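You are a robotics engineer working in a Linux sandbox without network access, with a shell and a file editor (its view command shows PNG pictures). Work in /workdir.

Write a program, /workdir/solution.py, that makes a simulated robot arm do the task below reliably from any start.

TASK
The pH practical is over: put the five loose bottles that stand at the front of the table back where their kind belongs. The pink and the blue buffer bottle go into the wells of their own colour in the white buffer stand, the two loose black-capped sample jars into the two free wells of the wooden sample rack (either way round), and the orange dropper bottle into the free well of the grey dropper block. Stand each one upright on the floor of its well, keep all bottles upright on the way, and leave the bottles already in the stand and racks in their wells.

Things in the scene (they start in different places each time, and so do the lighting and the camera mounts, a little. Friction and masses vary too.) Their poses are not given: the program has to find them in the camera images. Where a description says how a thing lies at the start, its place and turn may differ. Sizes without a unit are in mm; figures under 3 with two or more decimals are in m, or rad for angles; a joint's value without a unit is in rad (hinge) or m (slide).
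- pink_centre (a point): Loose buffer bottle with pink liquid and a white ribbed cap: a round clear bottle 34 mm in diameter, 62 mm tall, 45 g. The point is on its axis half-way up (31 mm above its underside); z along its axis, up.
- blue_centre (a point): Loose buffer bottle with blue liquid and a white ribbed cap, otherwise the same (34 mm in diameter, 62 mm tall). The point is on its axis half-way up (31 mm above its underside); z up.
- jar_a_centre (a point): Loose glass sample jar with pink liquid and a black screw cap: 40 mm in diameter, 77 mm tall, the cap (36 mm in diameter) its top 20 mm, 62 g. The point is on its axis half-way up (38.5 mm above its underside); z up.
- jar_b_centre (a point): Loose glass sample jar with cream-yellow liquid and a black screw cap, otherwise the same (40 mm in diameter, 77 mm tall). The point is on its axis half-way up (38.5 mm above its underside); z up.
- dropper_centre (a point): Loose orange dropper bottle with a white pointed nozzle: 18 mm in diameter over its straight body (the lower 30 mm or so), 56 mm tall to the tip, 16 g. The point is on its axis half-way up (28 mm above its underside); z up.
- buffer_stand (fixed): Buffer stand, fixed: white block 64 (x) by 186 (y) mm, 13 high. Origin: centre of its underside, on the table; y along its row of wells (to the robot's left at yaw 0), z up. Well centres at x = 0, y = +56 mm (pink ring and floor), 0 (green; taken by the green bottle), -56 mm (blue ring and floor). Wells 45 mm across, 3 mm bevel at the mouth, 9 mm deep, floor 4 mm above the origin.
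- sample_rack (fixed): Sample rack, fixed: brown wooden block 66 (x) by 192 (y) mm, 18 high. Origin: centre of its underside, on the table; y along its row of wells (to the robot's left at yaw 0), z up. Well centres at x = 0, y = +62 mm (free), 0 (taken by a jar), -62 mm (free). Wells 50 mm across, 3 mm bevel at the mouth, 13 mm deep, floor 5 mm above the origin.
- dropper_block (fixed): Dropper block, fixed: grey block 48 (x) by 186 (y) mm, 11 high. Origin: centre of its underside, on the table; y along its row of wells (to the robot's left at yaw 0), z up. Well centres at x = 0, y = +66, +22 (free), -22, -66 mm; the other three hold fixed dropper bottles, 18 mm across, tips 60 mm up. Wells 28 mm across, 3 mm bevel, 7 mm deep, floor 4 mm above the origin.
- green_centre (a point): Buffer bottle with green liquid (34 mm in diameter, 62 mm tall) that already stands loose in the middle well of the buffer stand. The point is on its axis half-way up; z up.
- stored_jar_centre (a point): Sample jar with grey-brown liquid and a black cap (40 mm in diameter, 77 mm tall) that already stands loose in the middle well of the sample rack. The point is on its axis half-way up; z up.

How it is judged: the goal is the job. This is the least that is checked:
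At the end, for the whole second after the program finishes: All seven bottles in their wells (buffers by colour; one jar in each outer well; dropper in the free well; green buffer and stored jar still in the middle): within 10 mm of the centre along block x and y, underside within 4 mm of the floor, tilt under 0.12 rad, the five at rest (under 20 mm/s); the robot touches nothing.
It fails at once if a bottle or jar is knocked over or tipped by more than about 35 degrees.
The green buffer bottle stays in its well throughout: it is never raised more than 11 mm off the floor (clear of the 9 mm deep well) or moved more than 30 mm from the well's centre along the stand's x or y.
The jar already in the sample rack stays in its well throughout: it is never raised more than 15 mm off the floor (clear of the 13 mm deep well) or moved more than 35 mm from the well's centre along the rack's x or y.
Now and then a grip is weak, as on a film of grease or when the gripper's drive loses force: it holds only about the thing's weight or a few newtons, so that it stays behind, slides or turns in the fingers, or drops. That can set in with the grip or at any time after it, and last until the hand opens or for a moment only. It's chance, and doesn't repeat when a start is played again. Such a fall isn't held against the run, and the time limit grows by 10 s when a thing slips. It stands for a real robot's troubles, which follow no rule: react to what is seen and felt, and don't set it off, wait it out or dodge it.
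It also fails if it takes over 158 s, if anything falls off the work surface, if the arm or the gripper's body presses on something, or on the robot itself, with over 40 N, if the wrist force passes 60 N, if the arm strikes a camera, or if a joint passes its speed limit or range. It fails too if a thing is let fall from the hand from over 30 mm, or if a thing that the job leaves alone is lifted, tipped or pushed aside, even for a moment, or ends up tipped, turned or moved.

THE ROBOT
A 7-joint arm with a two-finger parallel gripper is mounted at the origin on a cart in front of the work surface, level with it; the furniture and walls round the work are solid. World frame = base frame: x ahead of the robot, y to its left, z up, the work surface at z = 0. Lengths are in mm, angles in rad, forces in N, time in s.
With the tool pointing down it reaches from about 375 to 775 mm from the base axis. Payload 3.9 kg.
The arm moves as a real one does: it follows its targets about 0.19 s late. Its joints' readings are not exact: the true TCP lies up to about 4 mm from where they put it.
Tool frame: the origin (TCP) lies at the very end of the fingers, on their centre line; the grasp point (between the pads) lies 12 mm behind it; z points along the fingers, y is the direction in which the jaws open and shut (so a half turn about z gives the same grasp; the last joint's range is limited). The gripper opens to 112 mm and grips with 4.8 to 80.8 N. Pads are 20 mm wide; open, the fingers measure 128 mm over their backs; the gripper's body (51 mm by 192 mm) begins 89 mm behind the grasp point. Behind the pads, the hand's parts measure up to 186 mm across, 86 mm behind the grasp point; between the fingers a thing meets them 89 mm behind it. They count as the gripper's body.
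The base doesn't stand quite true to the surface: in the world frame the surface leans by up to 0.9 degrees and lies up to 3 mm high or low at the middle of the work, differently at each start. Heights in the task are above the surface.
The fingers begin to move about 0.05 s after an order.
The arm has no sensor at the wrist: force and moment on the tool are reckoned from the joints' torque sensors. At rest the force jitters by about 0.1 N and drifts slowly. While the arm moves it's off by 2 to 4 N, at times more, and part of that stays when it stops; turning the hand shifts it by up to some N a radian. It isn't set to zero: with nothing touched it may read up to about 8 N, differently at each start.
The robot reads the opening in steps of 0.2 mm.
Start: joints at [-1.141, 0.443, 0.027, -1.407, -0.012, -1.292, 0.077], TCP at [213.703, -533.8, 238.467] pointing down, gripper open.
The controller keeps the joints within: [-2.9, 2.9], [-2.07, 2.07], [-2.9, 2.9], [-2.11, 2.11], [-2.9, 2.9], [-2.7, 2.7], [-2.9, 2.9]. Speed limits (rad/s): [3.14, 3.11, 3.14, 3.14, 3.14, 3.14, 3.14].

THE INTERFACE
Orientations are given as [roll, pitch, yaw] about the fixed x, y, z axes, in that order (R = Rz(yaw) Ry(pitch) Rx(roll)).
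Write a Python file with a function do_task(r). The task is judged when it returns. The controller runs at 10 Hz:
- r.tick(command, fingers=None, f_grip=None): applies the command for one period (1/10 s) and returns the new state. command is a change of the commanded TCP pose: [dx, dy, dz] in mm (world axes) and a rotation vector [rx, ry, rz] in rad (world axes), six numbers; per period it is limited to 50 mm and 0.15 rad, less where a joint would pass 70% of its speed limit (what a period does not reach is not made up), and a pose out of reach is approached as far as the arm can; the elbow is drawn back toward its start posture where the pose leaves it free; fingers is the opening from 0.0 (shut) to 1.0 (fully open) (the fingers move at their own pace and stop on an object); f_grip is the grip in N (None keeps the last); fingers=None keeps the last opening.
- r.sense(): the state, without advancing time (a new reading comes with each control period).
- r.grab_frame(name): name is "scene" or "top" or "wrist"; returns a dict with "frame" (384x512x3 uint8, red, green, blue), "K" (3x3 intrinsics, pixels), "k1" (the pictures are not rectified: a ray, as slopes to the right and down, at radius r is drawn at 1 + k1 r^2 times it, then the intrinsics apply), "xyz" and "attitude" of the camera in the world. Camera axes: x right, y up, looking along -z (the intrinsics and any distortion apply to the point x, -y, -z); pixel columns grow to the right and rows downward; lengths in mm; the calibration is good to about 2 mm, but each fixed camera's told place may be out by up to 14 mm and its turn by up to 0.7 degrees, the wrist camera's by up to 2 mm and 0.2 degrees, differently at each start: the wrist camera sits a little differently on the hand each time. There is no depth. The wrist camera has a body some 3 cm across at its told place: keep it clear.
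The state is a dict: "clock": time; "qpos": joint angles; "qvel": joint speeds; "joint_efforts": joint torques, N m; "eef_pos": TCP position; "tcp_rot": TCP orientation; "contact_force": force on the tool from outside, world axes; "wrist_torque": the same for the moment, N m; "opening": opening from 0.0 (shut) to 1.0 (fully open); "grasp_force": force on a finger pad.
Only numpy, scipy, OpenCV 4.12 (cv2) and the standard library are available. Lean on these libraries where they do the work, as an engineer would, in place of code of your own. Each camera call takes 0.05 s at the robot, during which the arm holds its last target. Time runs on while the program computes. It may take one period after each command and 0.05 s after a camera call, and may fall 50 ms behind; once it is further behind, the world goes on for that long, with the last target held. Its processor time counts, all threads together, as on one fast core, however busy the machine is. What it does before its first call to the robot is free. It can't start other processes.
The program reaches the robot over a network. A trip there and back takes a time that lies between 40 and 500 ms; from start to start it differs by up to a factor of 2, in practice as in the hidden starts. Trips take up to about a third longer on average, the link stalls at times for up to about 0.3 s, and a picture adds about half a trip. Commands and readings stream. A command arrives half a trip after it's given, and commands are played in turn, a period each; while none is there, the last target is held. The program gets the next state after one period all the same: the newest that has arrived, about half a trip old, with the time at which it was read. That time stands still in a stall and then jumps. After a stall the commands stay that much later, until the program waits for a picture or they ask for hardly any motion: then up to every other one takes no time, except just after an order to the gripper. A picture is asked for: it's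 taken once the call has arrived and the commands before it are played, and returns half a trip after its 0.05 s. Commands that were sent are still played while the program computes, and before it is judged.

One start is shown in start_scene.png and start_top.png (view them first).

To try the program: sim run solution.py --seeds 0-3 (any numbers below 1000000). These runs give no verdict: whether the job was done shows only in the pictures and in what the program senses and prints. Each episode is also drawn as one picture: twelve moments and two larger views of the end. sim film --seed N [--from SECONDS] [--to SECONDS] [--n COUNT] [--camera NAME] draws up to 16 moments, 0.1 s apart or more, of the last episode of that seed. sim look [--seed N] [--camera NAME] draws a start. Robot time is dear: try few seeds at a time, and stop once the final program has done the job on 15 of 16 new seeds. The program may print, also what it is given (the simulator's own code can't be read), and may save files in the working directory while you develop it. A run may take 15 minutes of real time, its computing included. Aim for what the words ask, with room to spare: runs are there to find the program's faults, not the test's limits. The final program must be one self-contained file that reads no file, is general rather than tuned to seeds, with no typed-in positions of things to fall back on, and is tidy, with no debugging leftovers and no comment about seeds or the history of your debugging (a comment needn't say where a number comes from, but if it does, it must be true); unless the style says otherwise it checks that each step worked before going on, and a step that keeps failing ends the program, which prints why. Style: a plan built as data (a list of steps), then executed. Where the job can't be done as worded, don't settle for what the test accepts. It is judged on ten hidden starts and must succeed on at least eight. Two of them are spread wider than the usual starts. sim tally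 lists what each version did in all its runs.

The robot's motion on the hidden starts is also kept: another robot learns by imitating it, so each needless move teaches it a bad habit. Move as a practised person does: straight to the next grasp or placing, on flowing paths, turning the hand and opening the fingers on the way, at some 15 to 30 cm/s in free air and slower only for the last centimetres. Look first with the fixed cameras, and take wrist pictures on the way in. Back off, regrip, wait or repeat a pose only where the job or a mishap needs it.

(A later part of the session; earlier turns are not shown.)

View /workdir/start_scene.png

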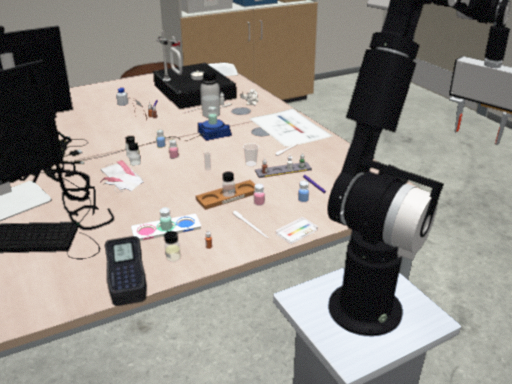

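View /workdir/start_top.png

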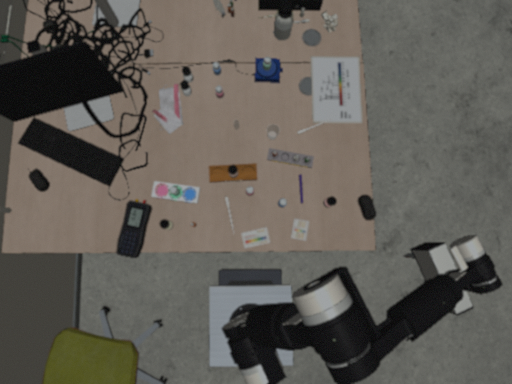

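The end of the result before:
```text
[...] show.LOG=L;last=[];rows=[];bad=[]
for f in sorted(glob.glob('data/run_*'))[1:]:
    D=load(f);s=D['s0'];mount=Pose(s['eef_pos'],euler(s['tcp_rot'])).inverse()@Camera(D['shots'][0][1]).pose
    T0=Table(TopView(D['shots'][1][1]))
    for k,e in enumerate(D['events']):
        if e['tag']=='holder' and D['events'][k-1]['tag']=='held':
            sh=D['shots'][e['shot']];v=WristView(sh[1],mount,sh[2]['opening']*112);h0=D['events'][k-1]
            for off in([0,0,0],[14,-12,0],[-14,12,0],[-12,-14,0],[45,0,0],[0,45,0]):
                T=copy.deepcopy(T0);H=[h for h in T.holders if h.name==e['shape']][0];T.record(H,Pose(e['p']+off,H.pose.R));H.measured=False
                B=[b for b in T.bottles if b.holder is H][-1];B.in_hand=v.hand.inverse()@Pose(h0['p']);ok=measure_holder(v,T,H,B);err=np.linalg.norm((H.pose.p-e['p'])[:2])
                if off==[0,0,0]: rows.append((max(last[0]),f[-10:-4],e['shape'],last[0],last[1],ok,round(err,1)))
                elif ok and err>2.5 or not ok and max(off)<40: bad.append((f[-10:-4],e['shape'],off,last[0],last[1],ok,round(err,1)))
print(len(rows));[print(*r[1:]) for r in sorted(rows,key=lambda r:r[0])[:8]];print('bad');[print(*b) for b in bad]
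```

```bash
cd /workdir/dev; sed -n 155,515p part_task.py; cat inject.py
```

View /workdir/start_top.png

```text
                gaps.append(np.hypot(np.maximum(np.linalg.norm(xy - point[:2], axis=-1) - shape.radius, 0),
                                     np.maximum(z - point[2] - shape.radius, 0)))
        return (np.min(gaps, axis=0) - radii).min(1)


def finger_spheres(half_opening):
    return np.array([(x, side * (half_opening + radius), z, radius) for x in (-5, 5) for side in (-1, 1)
                     for z, radius in ((-5, 5), (-30, 5.5), (-55, 7))])


def hand_spheres(half_opening):
    """Fingers, gripper body, wrist camera and wrist."""
    body = [(0, y, z, 34) for y in (-70, -25, 25, 70) for z in (-128, -170)]
    return np.vstack([finger_spheres(half_opening), body, (69, 0, -190, 28), (0, 0, -230, 55), (0, 0, -300, 60)])


# ---------------------------------------------------------------- the plan

@dataclass(frozen=True)
class Step:
    action: str                 # a method of Worker
    bottle: Bottle
    well: float = None          # y of the well in the bottle's holder
    yaw: float = None           # of the hand, pointing down
    hand: Pose = None           # where it does not point down


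HAND_YAWS = np.arange(-2.6, 2.61, 0.1)


def best_order(table, start):
    """(bottle, well) pairs in the order that needs the least travel."""
    choices = [[(bottle, y) for y in table.free_wells(bottle)]
               for bottle in table.bottles if bottle.stored_in is None]
    spots = {job: (complex(*job[0].pose.p[:2]), complex(*job[0].holder.well(job[1])[:2]))
             for choice in choices for job in choice}
    start = complex(*start[:2])

    def travel(order):
        first = order[0][0]
        route = [start] + [spot for job in order for spot in spots[job]]
        at_hand = first.in_hand is not None or abs(route[1] - start) < 40
        # The dropper is gripped close to the table, so it waits until the table's height is known.
        blind = first.shape is DROPPER and not len(table.levels)
        return sum(abs(b - a) for a, b in zip(route, route[1:])) + 1e3 * blind - 1e4 * at_hand

    return min((order for jobs in itertools.product(*choices)
                if len({(bottle.holder, y) for bottle, y in jobs}) == len(jobs)
                for order in itertools.permutations(jobs)), key=travel)


def holder_in_view(holder, well, heading):
    """For each hand yaw, roughly what share of a holder shows past the fingers on the way in."""
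    offsets = (holder.edge_points - well + 22 * heading)[:, :2]
    cos, sin = np.cos(HAND_YAWS)[:, None], np.sin(HAND_YAWS)[:, None]
    ahead, aside = cos * offsets[:, 0] + sin * offsets[:, 1], np.abs(cos * offsets[:, 1] - sin * offsets[:, 0])
    return (ahead > np.interp(aside, [25, 45, 65, 80], [5, -20, -20, -55])).mean(1)


def yaw_costs(table, order):
    """For each grasp and each placing in turn, how badly each hand yaw suits it."""
    obstacles, standing = Obstacles(table), table.others(None)

    def cost(bottle, base, gap):
        hands = [Pose(base + bottle.shape.grip_height * UP, hand_down(yaw)) for yaw in HAND_YAWS]
        room = obstacles.room(hands, finger_spheres(bottle.shape.radius + gap), standing, 10)
        twisted = np.abs(HAND_YAWS - np.arctan2(base[1], base[0])) > 2.2
        return 0.02 * np.maximum(17 - room, 0) ** 2 + 100 * twisted

    for bottle, y in order:
        standing = [item for item in standing if item[1] is not bottle.pose]
        yield cost(bottle, table.above(bottle.pose.p, 0), APPROACH_GAP)
        well = table.above(bottle.holder.well(y), bottle.holder.shape.floor)
        shown = holder_in_view(bottle.holder, well, unit((well - bottle.pose.p) * [1, 1, 0]))
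        yield cost(bottle, well, RELEASE_GAP) + 10 * np.maximum(0.4 - shown, 0)
        standing.append((bottle.shape, Pose(well)))


def best_yaws(costs, start):
    """One hand yaw for each stop, with little turning between them (dynamic programming)."""
    def effort(angle):
        return 0.4 * np.abs(angle) + 0.4 * angle ** 2

    total, routes = effort(HAND_YAWS - start) + costs[0], [[yaw] for yaw in HAND_YAWS]
    for cost in costs[1:]:
        options = total + effort(HAND_YAWS[:, None] - HAND_YAWS)
        total = options.min(1) + cost
        routes = [routes[k] + [yaw] for k, yaw in zip(options.argmin(1), HAND_YAWS)]
    return routes[total.argmin()]


def tidying_steps(table, hand):
    order = best_order(table, hand.p)
    yaws = best_yaws(list(yaw_costs(table, order)), jaws_yaw(hand.R))
    steps = []
    for (bottle, well), grasp_yaw, place_yaw in zip(order, yaws[::2], yaws[1::2]):
        if bottle.in_hand is None:
            steps += [Step("approach", bottle, yaw=grasp_yaw), Step("grasp", bottle)]
        steps += [Step("carry", bottle, well, place_yaw), Step("set_down", bottle, well),
                  Step("release", bottle, well)]
    return steps


def fallen_grasps(table, bottle):
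    """(hand pose, its lean) for ways to take a fallen bottle, leaning towards its cap."""
    pose, shape = bottle.pose, bottle.shape
    capwards = unit(pose.R[:, 2] * [1, 1, 0])
    centre = pose.apply(shape.grip_height * UP)
    for lean, depth in itertools.product(np.unique(np.minimum([0.8, 0.62, 0.0], pose.tilt)), (7, 1)):
        along = -np.cos(lean) * UP - np.sin(lean) * capwards
        tip = centre + depth * along
        tip[2] = max(tip[2], table.above(tip, 3.5 + 10 * np.sin(lean))[2])
        for jaws in (np.cross(UP, capwards), np.cross(capwards, UP)):
            yield Pose(tip, np.c_[np.cross(jaws, along), jaws, along]), lean


def put_downs(table, obstacles, bottle, grasp, upright):
    """Hand poses, best first, that leave a bottle on free table: upright, or else lying crosswise."""
    shape, others = bottle.shape, table.others(bottle)
    spots = np.array([[r * np.cos(a), r * np.sin(a), 0] for r in range(470, 660, 30) for a in np.arange(-0.7, 0.71, 0.07)])
    room = obstacles.room([Pose(table.above(spot, 0)) for spot in spots], np.array([[0, 0, 0, shape.radius]]), others)
    merit = np.minimum(room, 60) - 0.05 * np.linalg.norm(spots - bottle.pose.p, axis=1)
    hand_on_bottle = bottle.pose.inverse() @ grasp

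    def held_as(axis, jaws):
        """The bottle's orientation with its axis and the jaws pointing as given."""
        before, after = (np.c_[a, j, np.cross(a, j)] for a, j in ((bottle.pose.R[:, 2], grasp.R[:, 1]), (axis, jaws)))
        return after @ before.T @ bottle.pose.R

    hands = []
    for spot in spots[np.argsort(-merit)[:24]]:
        if upright:
            rests = [Pose(table.above(spot, 0), held_as(UP, hand_down(a)[:, 1])) for a in np.arange(16) * np.pi / 8]
        else:
            side = np.sign(np.cross(UP, bottle.pose.R[:, 2]) @ grasp.R[:, 1])
            rests = [Pose(table.above(spot, shape.radius) - axis * shape.height / 2, held_as(axis, side * np.cross(UP, axis)))
                     for axis in (np.cross(UP, unit(spot)), np.cross(unit(spot), UP))]
        hands += [rest @ hand_on_bottle for rest in rests]
    room = obstacles.room(hands, hand_spheres(shape.radius + APPROACH_GAP), others)
    effort = [0.03 * np.linalg.norm(hand.p - grasp.p) + 8 * np.linalg.norm(turn_between(grasp.R, hand.R)) for hand in hands]
    return [hands[k] for k in np.argsort(effort - np.minimum(room, 35)) if room[k] > 8]


def rescue_steps(table, bottle, joints):
    """Stand a fallen bottle on free table, or first lay it where that can be done."""
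    obstacles = Obstacles(table)
    grasps = list(fallen_grasps(table, bottle))
    rooms = obstacles.room([hand for hand, _ in grasps], hand_spheres(bottle.shape.radius + 8), table.others(bottle))
    merits = [min(room, 8) + 8 * lean - 0.2 * hand.p[2] - np.linalg.norm(turn_between(kinematics(joints)[0].R, hand.R))
              for (hand, lean), room in zip(grasps, rooms)]

    def raised(hand):
        return Pose(table.above(hand.p, SWING_HEIGHT), hand.R)

    for k in np.argsort(merits)[::-1]:
        grasp, lean = grasps[k]
        holding = joints_after(joints, [raised(grasp), grasp]) if rooms[k] > -1 else None
        if holding is not None:
            for hand in put_downs(table, obstacles, bottle, grasp, bottle.pose.tilt - lean < 1.05)[:60]:
                if joints_after(holding, [raised(grasp), raised(hand), hand]) is not None:
                    return [Step("seize", bottle, hand=grasp), Step("put_down", bottle, hand=hand)]
    raise GiveUp(f"the {bottle.name} has fallen where the hand cannot take it")


def make_plan(table, arm):
    """The steps that finish the job, or those that must come first after a mishap."""
    if not any(bottle.in_hand for bottle in table.bottles):
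        for bottle in table.bottles:
            if bottle.lost:
                return [Step("find", bottle)]
        for bottle in table.bottles:
            if bottle.stored_in is None and bottle.pose.tilt > FALLEN:
                return rescue_steps(table, bottle, np.array(arm.state["qpos"]))
    return tidying_steps(table, arm.target)


# ---------------------------------------------------------------- measuring with the wrist camera

def fit_standing(view, table, bottle):
    """The bottle upright on the table near where it is thought to be."""
    level, doubt = table.level(bottle.pose.p)
    expected = Pose(at_height(bottle.pose.p, bottle.pose.p[2] if bottle.measured else level))
    rough = view.search(bottle.outline, [expected], shifts_within(table.search_reach(bottle), 2.0))
    return view.refine(bottle.outline, rough, expected, [50, 50, doubt / 2, 0.003, 0.003, 0.001])


def close_up(view, shape):
    """The view and the shape to fit for a bottle between the fingers."""
    view.hide_hand(between_fingers=True)
    if shape is JAR:        # from so close, its faint glass edges mislead
        return view.lid_only(), JAR_LID
    return view, shape


def fit_in_well(view, shape, floor):
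    outline, expected = partial(bottle_outline, shape), Pose(floor)
    rough = view.search(outline, [expected], shifts_within(7, 1.0))
    return view.refine(outline, rough, expected, [10, 10, 2, 0.015, 0.015, 0.001])


def fit_held(view, bottle, doubt):
    """The held bottle: where it was gripped (its height known to `doubt`), or else slid and turned."""
    view, shape = close_up(view, bottle.shape)
    axes = view.hand.R
    outline = partial(bottle_outline, shape)
    expected = view.hand @ bottle.in_hand
    sight = expected.apply(0.8 * shape.height * UP) - view.pose.p
    sight /= sight @ axes[:, 2]
    aside = shifts_within(3, 1.0) @ axes.T
    shifts = np.vstack([aside + depth * sight for depth in np.linspace(-2, 2, 5) * doubt])
    rough = view.search(outline, [expected], shifts)
    unmoved = view.refine(outline, rough, expected, [5, 5, doubt, 0.01, 0.01, 0.001], axes)
    displaced = abs((unmoved.pose.p - expected.p) @ axes[:, 0]) > 1.2 + 0.5 * min(doubt, 4)
    if unmoved.support > 0.7 and not displaced:
        return unmoved
    pivot = view.hand.apply([0, 0, -6])
    options = []
    for origin in np.arange(shape.grip_height, shape.height, 8.0):      # the part now between the pads
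        outline = partial(bottle_outline, shape, origin=origin)
        poses = [Pose(pivot, turn(a * axes[:, 1]) @ expected.R) for a in np.arange(-0.56, 0.57, 0.08)]
        rough = view.search(outline, poses, np.array(list(itertools.product((-1, 1), (-1.5, 0, 1.5), (-2, 2)))) @ axes.T)
        fit = view.refine(outline, rough, Pose(pivot, rough.R), [1.5, 3, 6, 0.01, 0.1, 0.001], axes)
        fit.pose = fit.pose @ Pose(-origin * UP)
        options.append(fit)
    slipped = max(options, key=lambda fit: fit.support)
    return slipped if slipped.support > unmoved.support + (-0.1 if displaced else 0.08) else unmoved


def measure_holder(view, table, holder, held=None):
    """Fit a holder and record where it is; False if too little of it is seen."""
    view.hide_hand()
    if held:
        view.hide_bottle(held.shape, view.hand @ held.in_hand, 2)
    outline = partial(holder_outline, holder.shape)
    level, doubt = table.level(holder.pose.p)
    expected = Pose(at_height(holder.pose.p, level), turn(holder.pose.yaw * UP))
    poses = [Pose(expected.p, turn(a * UP) @ expected.R) for a in ([0] if holder.measured else [-0.04, 0, 0.04])]
    rough = view.search(outline, poses, shifts_within(table.search_reach(holder), 2.0))
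    for shape, pose in table.others(held):
        if np.linalg.norm(pose.p - holder.pose.p) < 150:
            view.hide_bottle(shape, rough @ holder.pose.inverse() @ pose, 3)
    fit = view.refine(outline, rough, expected, [50, 50, doubt, 0.006, 0.006, 0.05])
    LOG("holder", holder.name, expected.p, view=view, fit=fit, shape=holder.shape)
    # In some lights the wells' bevels do not show, in others the block's sides: either will do.
    sides = (np.abs(fit.points[:, :2]) > [holder.shape.width / 2 - 0.5, holder.shape.length / 2 - 0.5]).any(1)
    supports = [fit.on_edge[part].sum() / (part.sum() + 5) for part in (sides, ~sides)]
    LOG("parts", np.array(supports) * 100, fit.sigma)
    if max(supports) < 0.62 or fit.support < 0.35 or fit.sigma[:2].max() > 0.8:
        return False
    table.record(holder, fit.pose)
    table.levels = np.vstack([table.levels, fit.pose.p])
    return True


def likeness(view, bottle, centre, shifts=np.zeros((1, 3))):
    """How well the colours on and round a bottle centred at a pose suit it, for each of `shifts`."""
    shape = bottle.shape
    body, cap, halo = (view.patch(points, centre, shifts) for points in
                       bottle_patches(shape, centre.local(view.pose.p), shape.height / 2))
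    telling = shape.cap_colour if shape is JAR else bottle.colour
    return np.sqrt(body[bottle.colour] * cap[shape.cap_colour]) - 0.8 * halo[telling]


def resting_poses(table, bottle, place):
    """(pose of its centre, whether it needs a holder) for the ways a bottle may have come to rest."""
    shape = bottle.shape
    for tilt, raised, headings in ((0, 0, 1), (np.pi / 2, 0, 30), (0, 4.5, 1), (0, 14, 1),
                                   (0.35, 8, 8), (0.8, 6, 12), (1.25, 2, 18), (np.pi / 2, 14, 24)):
        height = shape.height / 2 * np.cos(tilt) + shape.radius * np.sin(tilt) + raised
        for heading in np.arange(headings) * 2 * np.pi / headings:
            yield Pose(table.above(place, height), euler([0, tilt, heading])), raised > 0


def fit_anywhere(view, table, bottle, place, reach, step):
    """A bottle standing, leaning or lying within `reach` of a place; None if it is not there."""
    shape, half = bottle.shape, bottle.shape.height / 2
    outline = partial(bottle_outline, shape, origin=half)
    shifts = shifts_within(reach, step)
    shifts = shifts[np.linalg.norm((place + shifts)[:, :2], axis=1) < 800]
    for points, height in table.clutter:
        if height > FLAT and len(points):
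            shifts = shifts[cKDTree(points).query((place + shifts)[:, :2], distance_upper_bound=40)[0] > shape.radius]
    view.hide_hand()
    for other, pose in table.others(bottle):
        view.hide_bottle(other, pose, 1)
        if other is shape:
            shifts = shifts[np.linalg.norm((place + shifts - pose.p)[:, :2], axis=1) > max(20, 1.6 * shape.radius)]
    to_holder = np.min([holder.distance(place + shifts) for holder in table.holders], axis=0)
    telling = shape.cap_colour if shape is JAR else bottle.colour
    marked = np.uint8((view.cue(telling) > 0.5) & (view.clear > 0))
    marked = cv2.dilate(marked, np.ones((5, 5), np.uint8))

    guesses = []
    for pose, propped in resting_poses(table, bottle, place):
        probe = pose.apply(bottle_patches(shape, pose.local(view.pose.p), half)[shape is JAR][-1:])
        moves = shifts[to_holder < half * np.sin(pose.tilt) + 5] if propped else shifts[to_holder > 3]
        if len(moves) and len(probe):
            moves = moves[sample(marked, view.project(probe + moves)[None])[0] > 0]
        if len(moves) and len(probe):
            alike = likeness(view, bottle, pose, moves)
            best = np.argsort(-alike)[:40]
            scores = alike[best] + view.on_edges(outline, pose, moves[best])
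            handicap = 0.2 * (propped and pose.tilt > 0)        # a holder's own rims look much alike
            guesses.append((scores.max() - handicap, handicap, Pose(pose.p + moves[best[scores.argmax()]], pose.R)))

    fits = []
    for _, handicap, rough in sorted(guesses, key=lambda guess: -guess[0])[:8]:
        spread = [20, 20, 5, 0.2, 0.15, 0.2] if handicap else [20, 20, 1.5, 0.01, 0.01, 0.2]
        fit = view.refine(outline, rough, rough, spread, euler([0, 0, rough.yaw]))
        score = likeness(view, bottle, fit.pose)[0] + fit.support - handicap
        fit.pose = fit.pose @ Pose(-half * UP)
        if fit.support > (0.6 if handicap else 0.4) and score > 0.9:
            fits.append((score, fit))
    LOG("anywhere", [round(float(f[0]), 2) for f in fits], [round(float(f[1].pose.tilt), 1) for f in fits])
    return max(fits, key=lambda item: item[0], default=(0, None))[1]


# ---------------------------------------------------------------- the steps

class Worker:
    """Carries out steps. Each checks its own result and raises Mishap if it has not worked."""

    def __init__(self, arm, table):
        self.arm, self.table = arm, table
        self.grip_width = None      # while the held bottle is taken to sit as it was gripped

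    def _travel(self, goal, height, R, opening=None, look=True, gentle_start=0.0, watch=None):
        """Rise and cross to `goal` at `height`; with `look`, ease off just short of it for a picture."""
        arm, table = self.arm, self.table
        here, goal = arm.target.p, table.above(goal, height)
        heading = unit((goal - here) * [1, 1, 0])
        distance = (goal - here) @ heading
        clear = table.above(here, min(height, TRAVEL_HEIGHT))
        points, blends = ([clear], [42]) if here[2] < clear[2] - 15 and distance > 1 else ([], [])
        closest = np.clip(-here @ heading, 0, distance)
        middle = here + closest * heading
        if 60 < closest < distance - 60 and np.hypot(*middle[:2]) < INNER_RADIUS:
            points.append(at_height(unit(middle[:2]) * (INNER_RADIUS + 20), goal[2]))
            blends.append(200)
        passing = look and distance > 90
        if passing:
            points.append(goal - 45 * heading)
            blends.append(35)
            goal = goal - (8 + 8 * heading @ R[:, 0]) * heading - 8 * UP
        arm.move(points + [goal], blends, R, GENTLE_SPEED if passing else 0.0, gentle_start=gentle_start,
                 clear_height=clear[2] - 35, opening=opening, watch=watch)

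    def _descend(self, goal, lined_up_at, R=None, end_speed=0.0, opening=None, watch=None):
        """Get over `goal` by the height `lined_up_at`, then go straight down to it."""
        arm = self.arm
        corner = at_height(goal, max(min(lined_up_at, arm.target.p[2]), goal[2] + 0.5))
        baseline = arm.lift_force

        def guard():
            if arm.lift_force - baseline > 12:
                arm.back_off()
                raise Mishap("the hand ran into something on the way down")
            if watch:
                watch()

        arm.move([corner, goal], [14], R, end_speed, top_speed=190, opening=opening, watch=guard)

# ---- fault injection (development only)
_W=Worker
class Worker(_W):
    seen=[];fault=None
    def grasp(s,step):
        b=step.bottle;arm=s.arm;s.fault=None
        if b not in s.seen: s.seen.append(b);s.fault=FAULTS[len(s.seen)-1];print('  inject',b.name,s.fault)
        k=s.fault[0] if s.fault else None
        if k in('tilt','slide'):
            R=arm.target.R;base=b.pose.p;tilt,up=(s.fault[1],0) if k=='tilt' else (0,s.fault[1])
            arm.move([arm.target.p],R=turn(tilt*R[:,1])@R)
            s._descend(base+(b.shape.grip_height+up)*UP,base[2]+b.shape.height+25,opening=2*b.shape.radius+28);arm.arrive()
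            arm.step(opening=0,grip=GRIP_FORCE);arm.wait_until(lambda:arm.pad_force>1);arm.move([arm.target.p+35*UP]);arm.move([arm.target.p],R=R)
            b.in_hand=Pose(base+b.shape.grip_height*UP,R).inverse()@b.pose
            return
        _W.grasp(s,step)
        if k=='tip':
            p=b.pose.p;R=arm.target.R;a=s.fault[1]+np.arctan2(p[1],p[0]);ax=np.array([-np.sin(a),np.cos(a),0]);y=a if np.cos(a-arm.target.yaw)>0 else a-np.pi*np.sign(a)
            arm.move([p+130*UP],R=hand_down(y));arm.move([p+(b.shape.grip_height+12)*UP],R=turn(.72*ax)@hand_down(y));arm.wait_until(lambda:False,6)
            arm.step(opening=80);arm.wait_until(lambda:False,6);arm.move([p+140*UP]);arm.move([p+150*UP],R=R);b.in_hand=None;b.lost=True
            raise Mishap('tipped')
    def _inject(s,kind,fn,step):
        if not(s.fault and s.fault[0]==kind): return fn(s,step)
        n=[0];real=s.arm.robot.tick;at=s.fault[1];s.fault=None
        def tick(c,fingers=None,f_grip=None):
            n[0]+=1
            if n[0]==at: fingers=(2*step.bottle.shape.radius+2)/112
            if n[0]==at+2: fingers=0.
            return real(c,fingers=fingers,f_grip=f_grip)
        s.arm.robot.tick=tick
        try: fn(s,step)
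        finally: s.arm.robot.tick=real
    def carry(s,step): s._inject('drop',_W.carry,step)
    def set_down(s,step): s._inject('late',_W.set_down,step)
```

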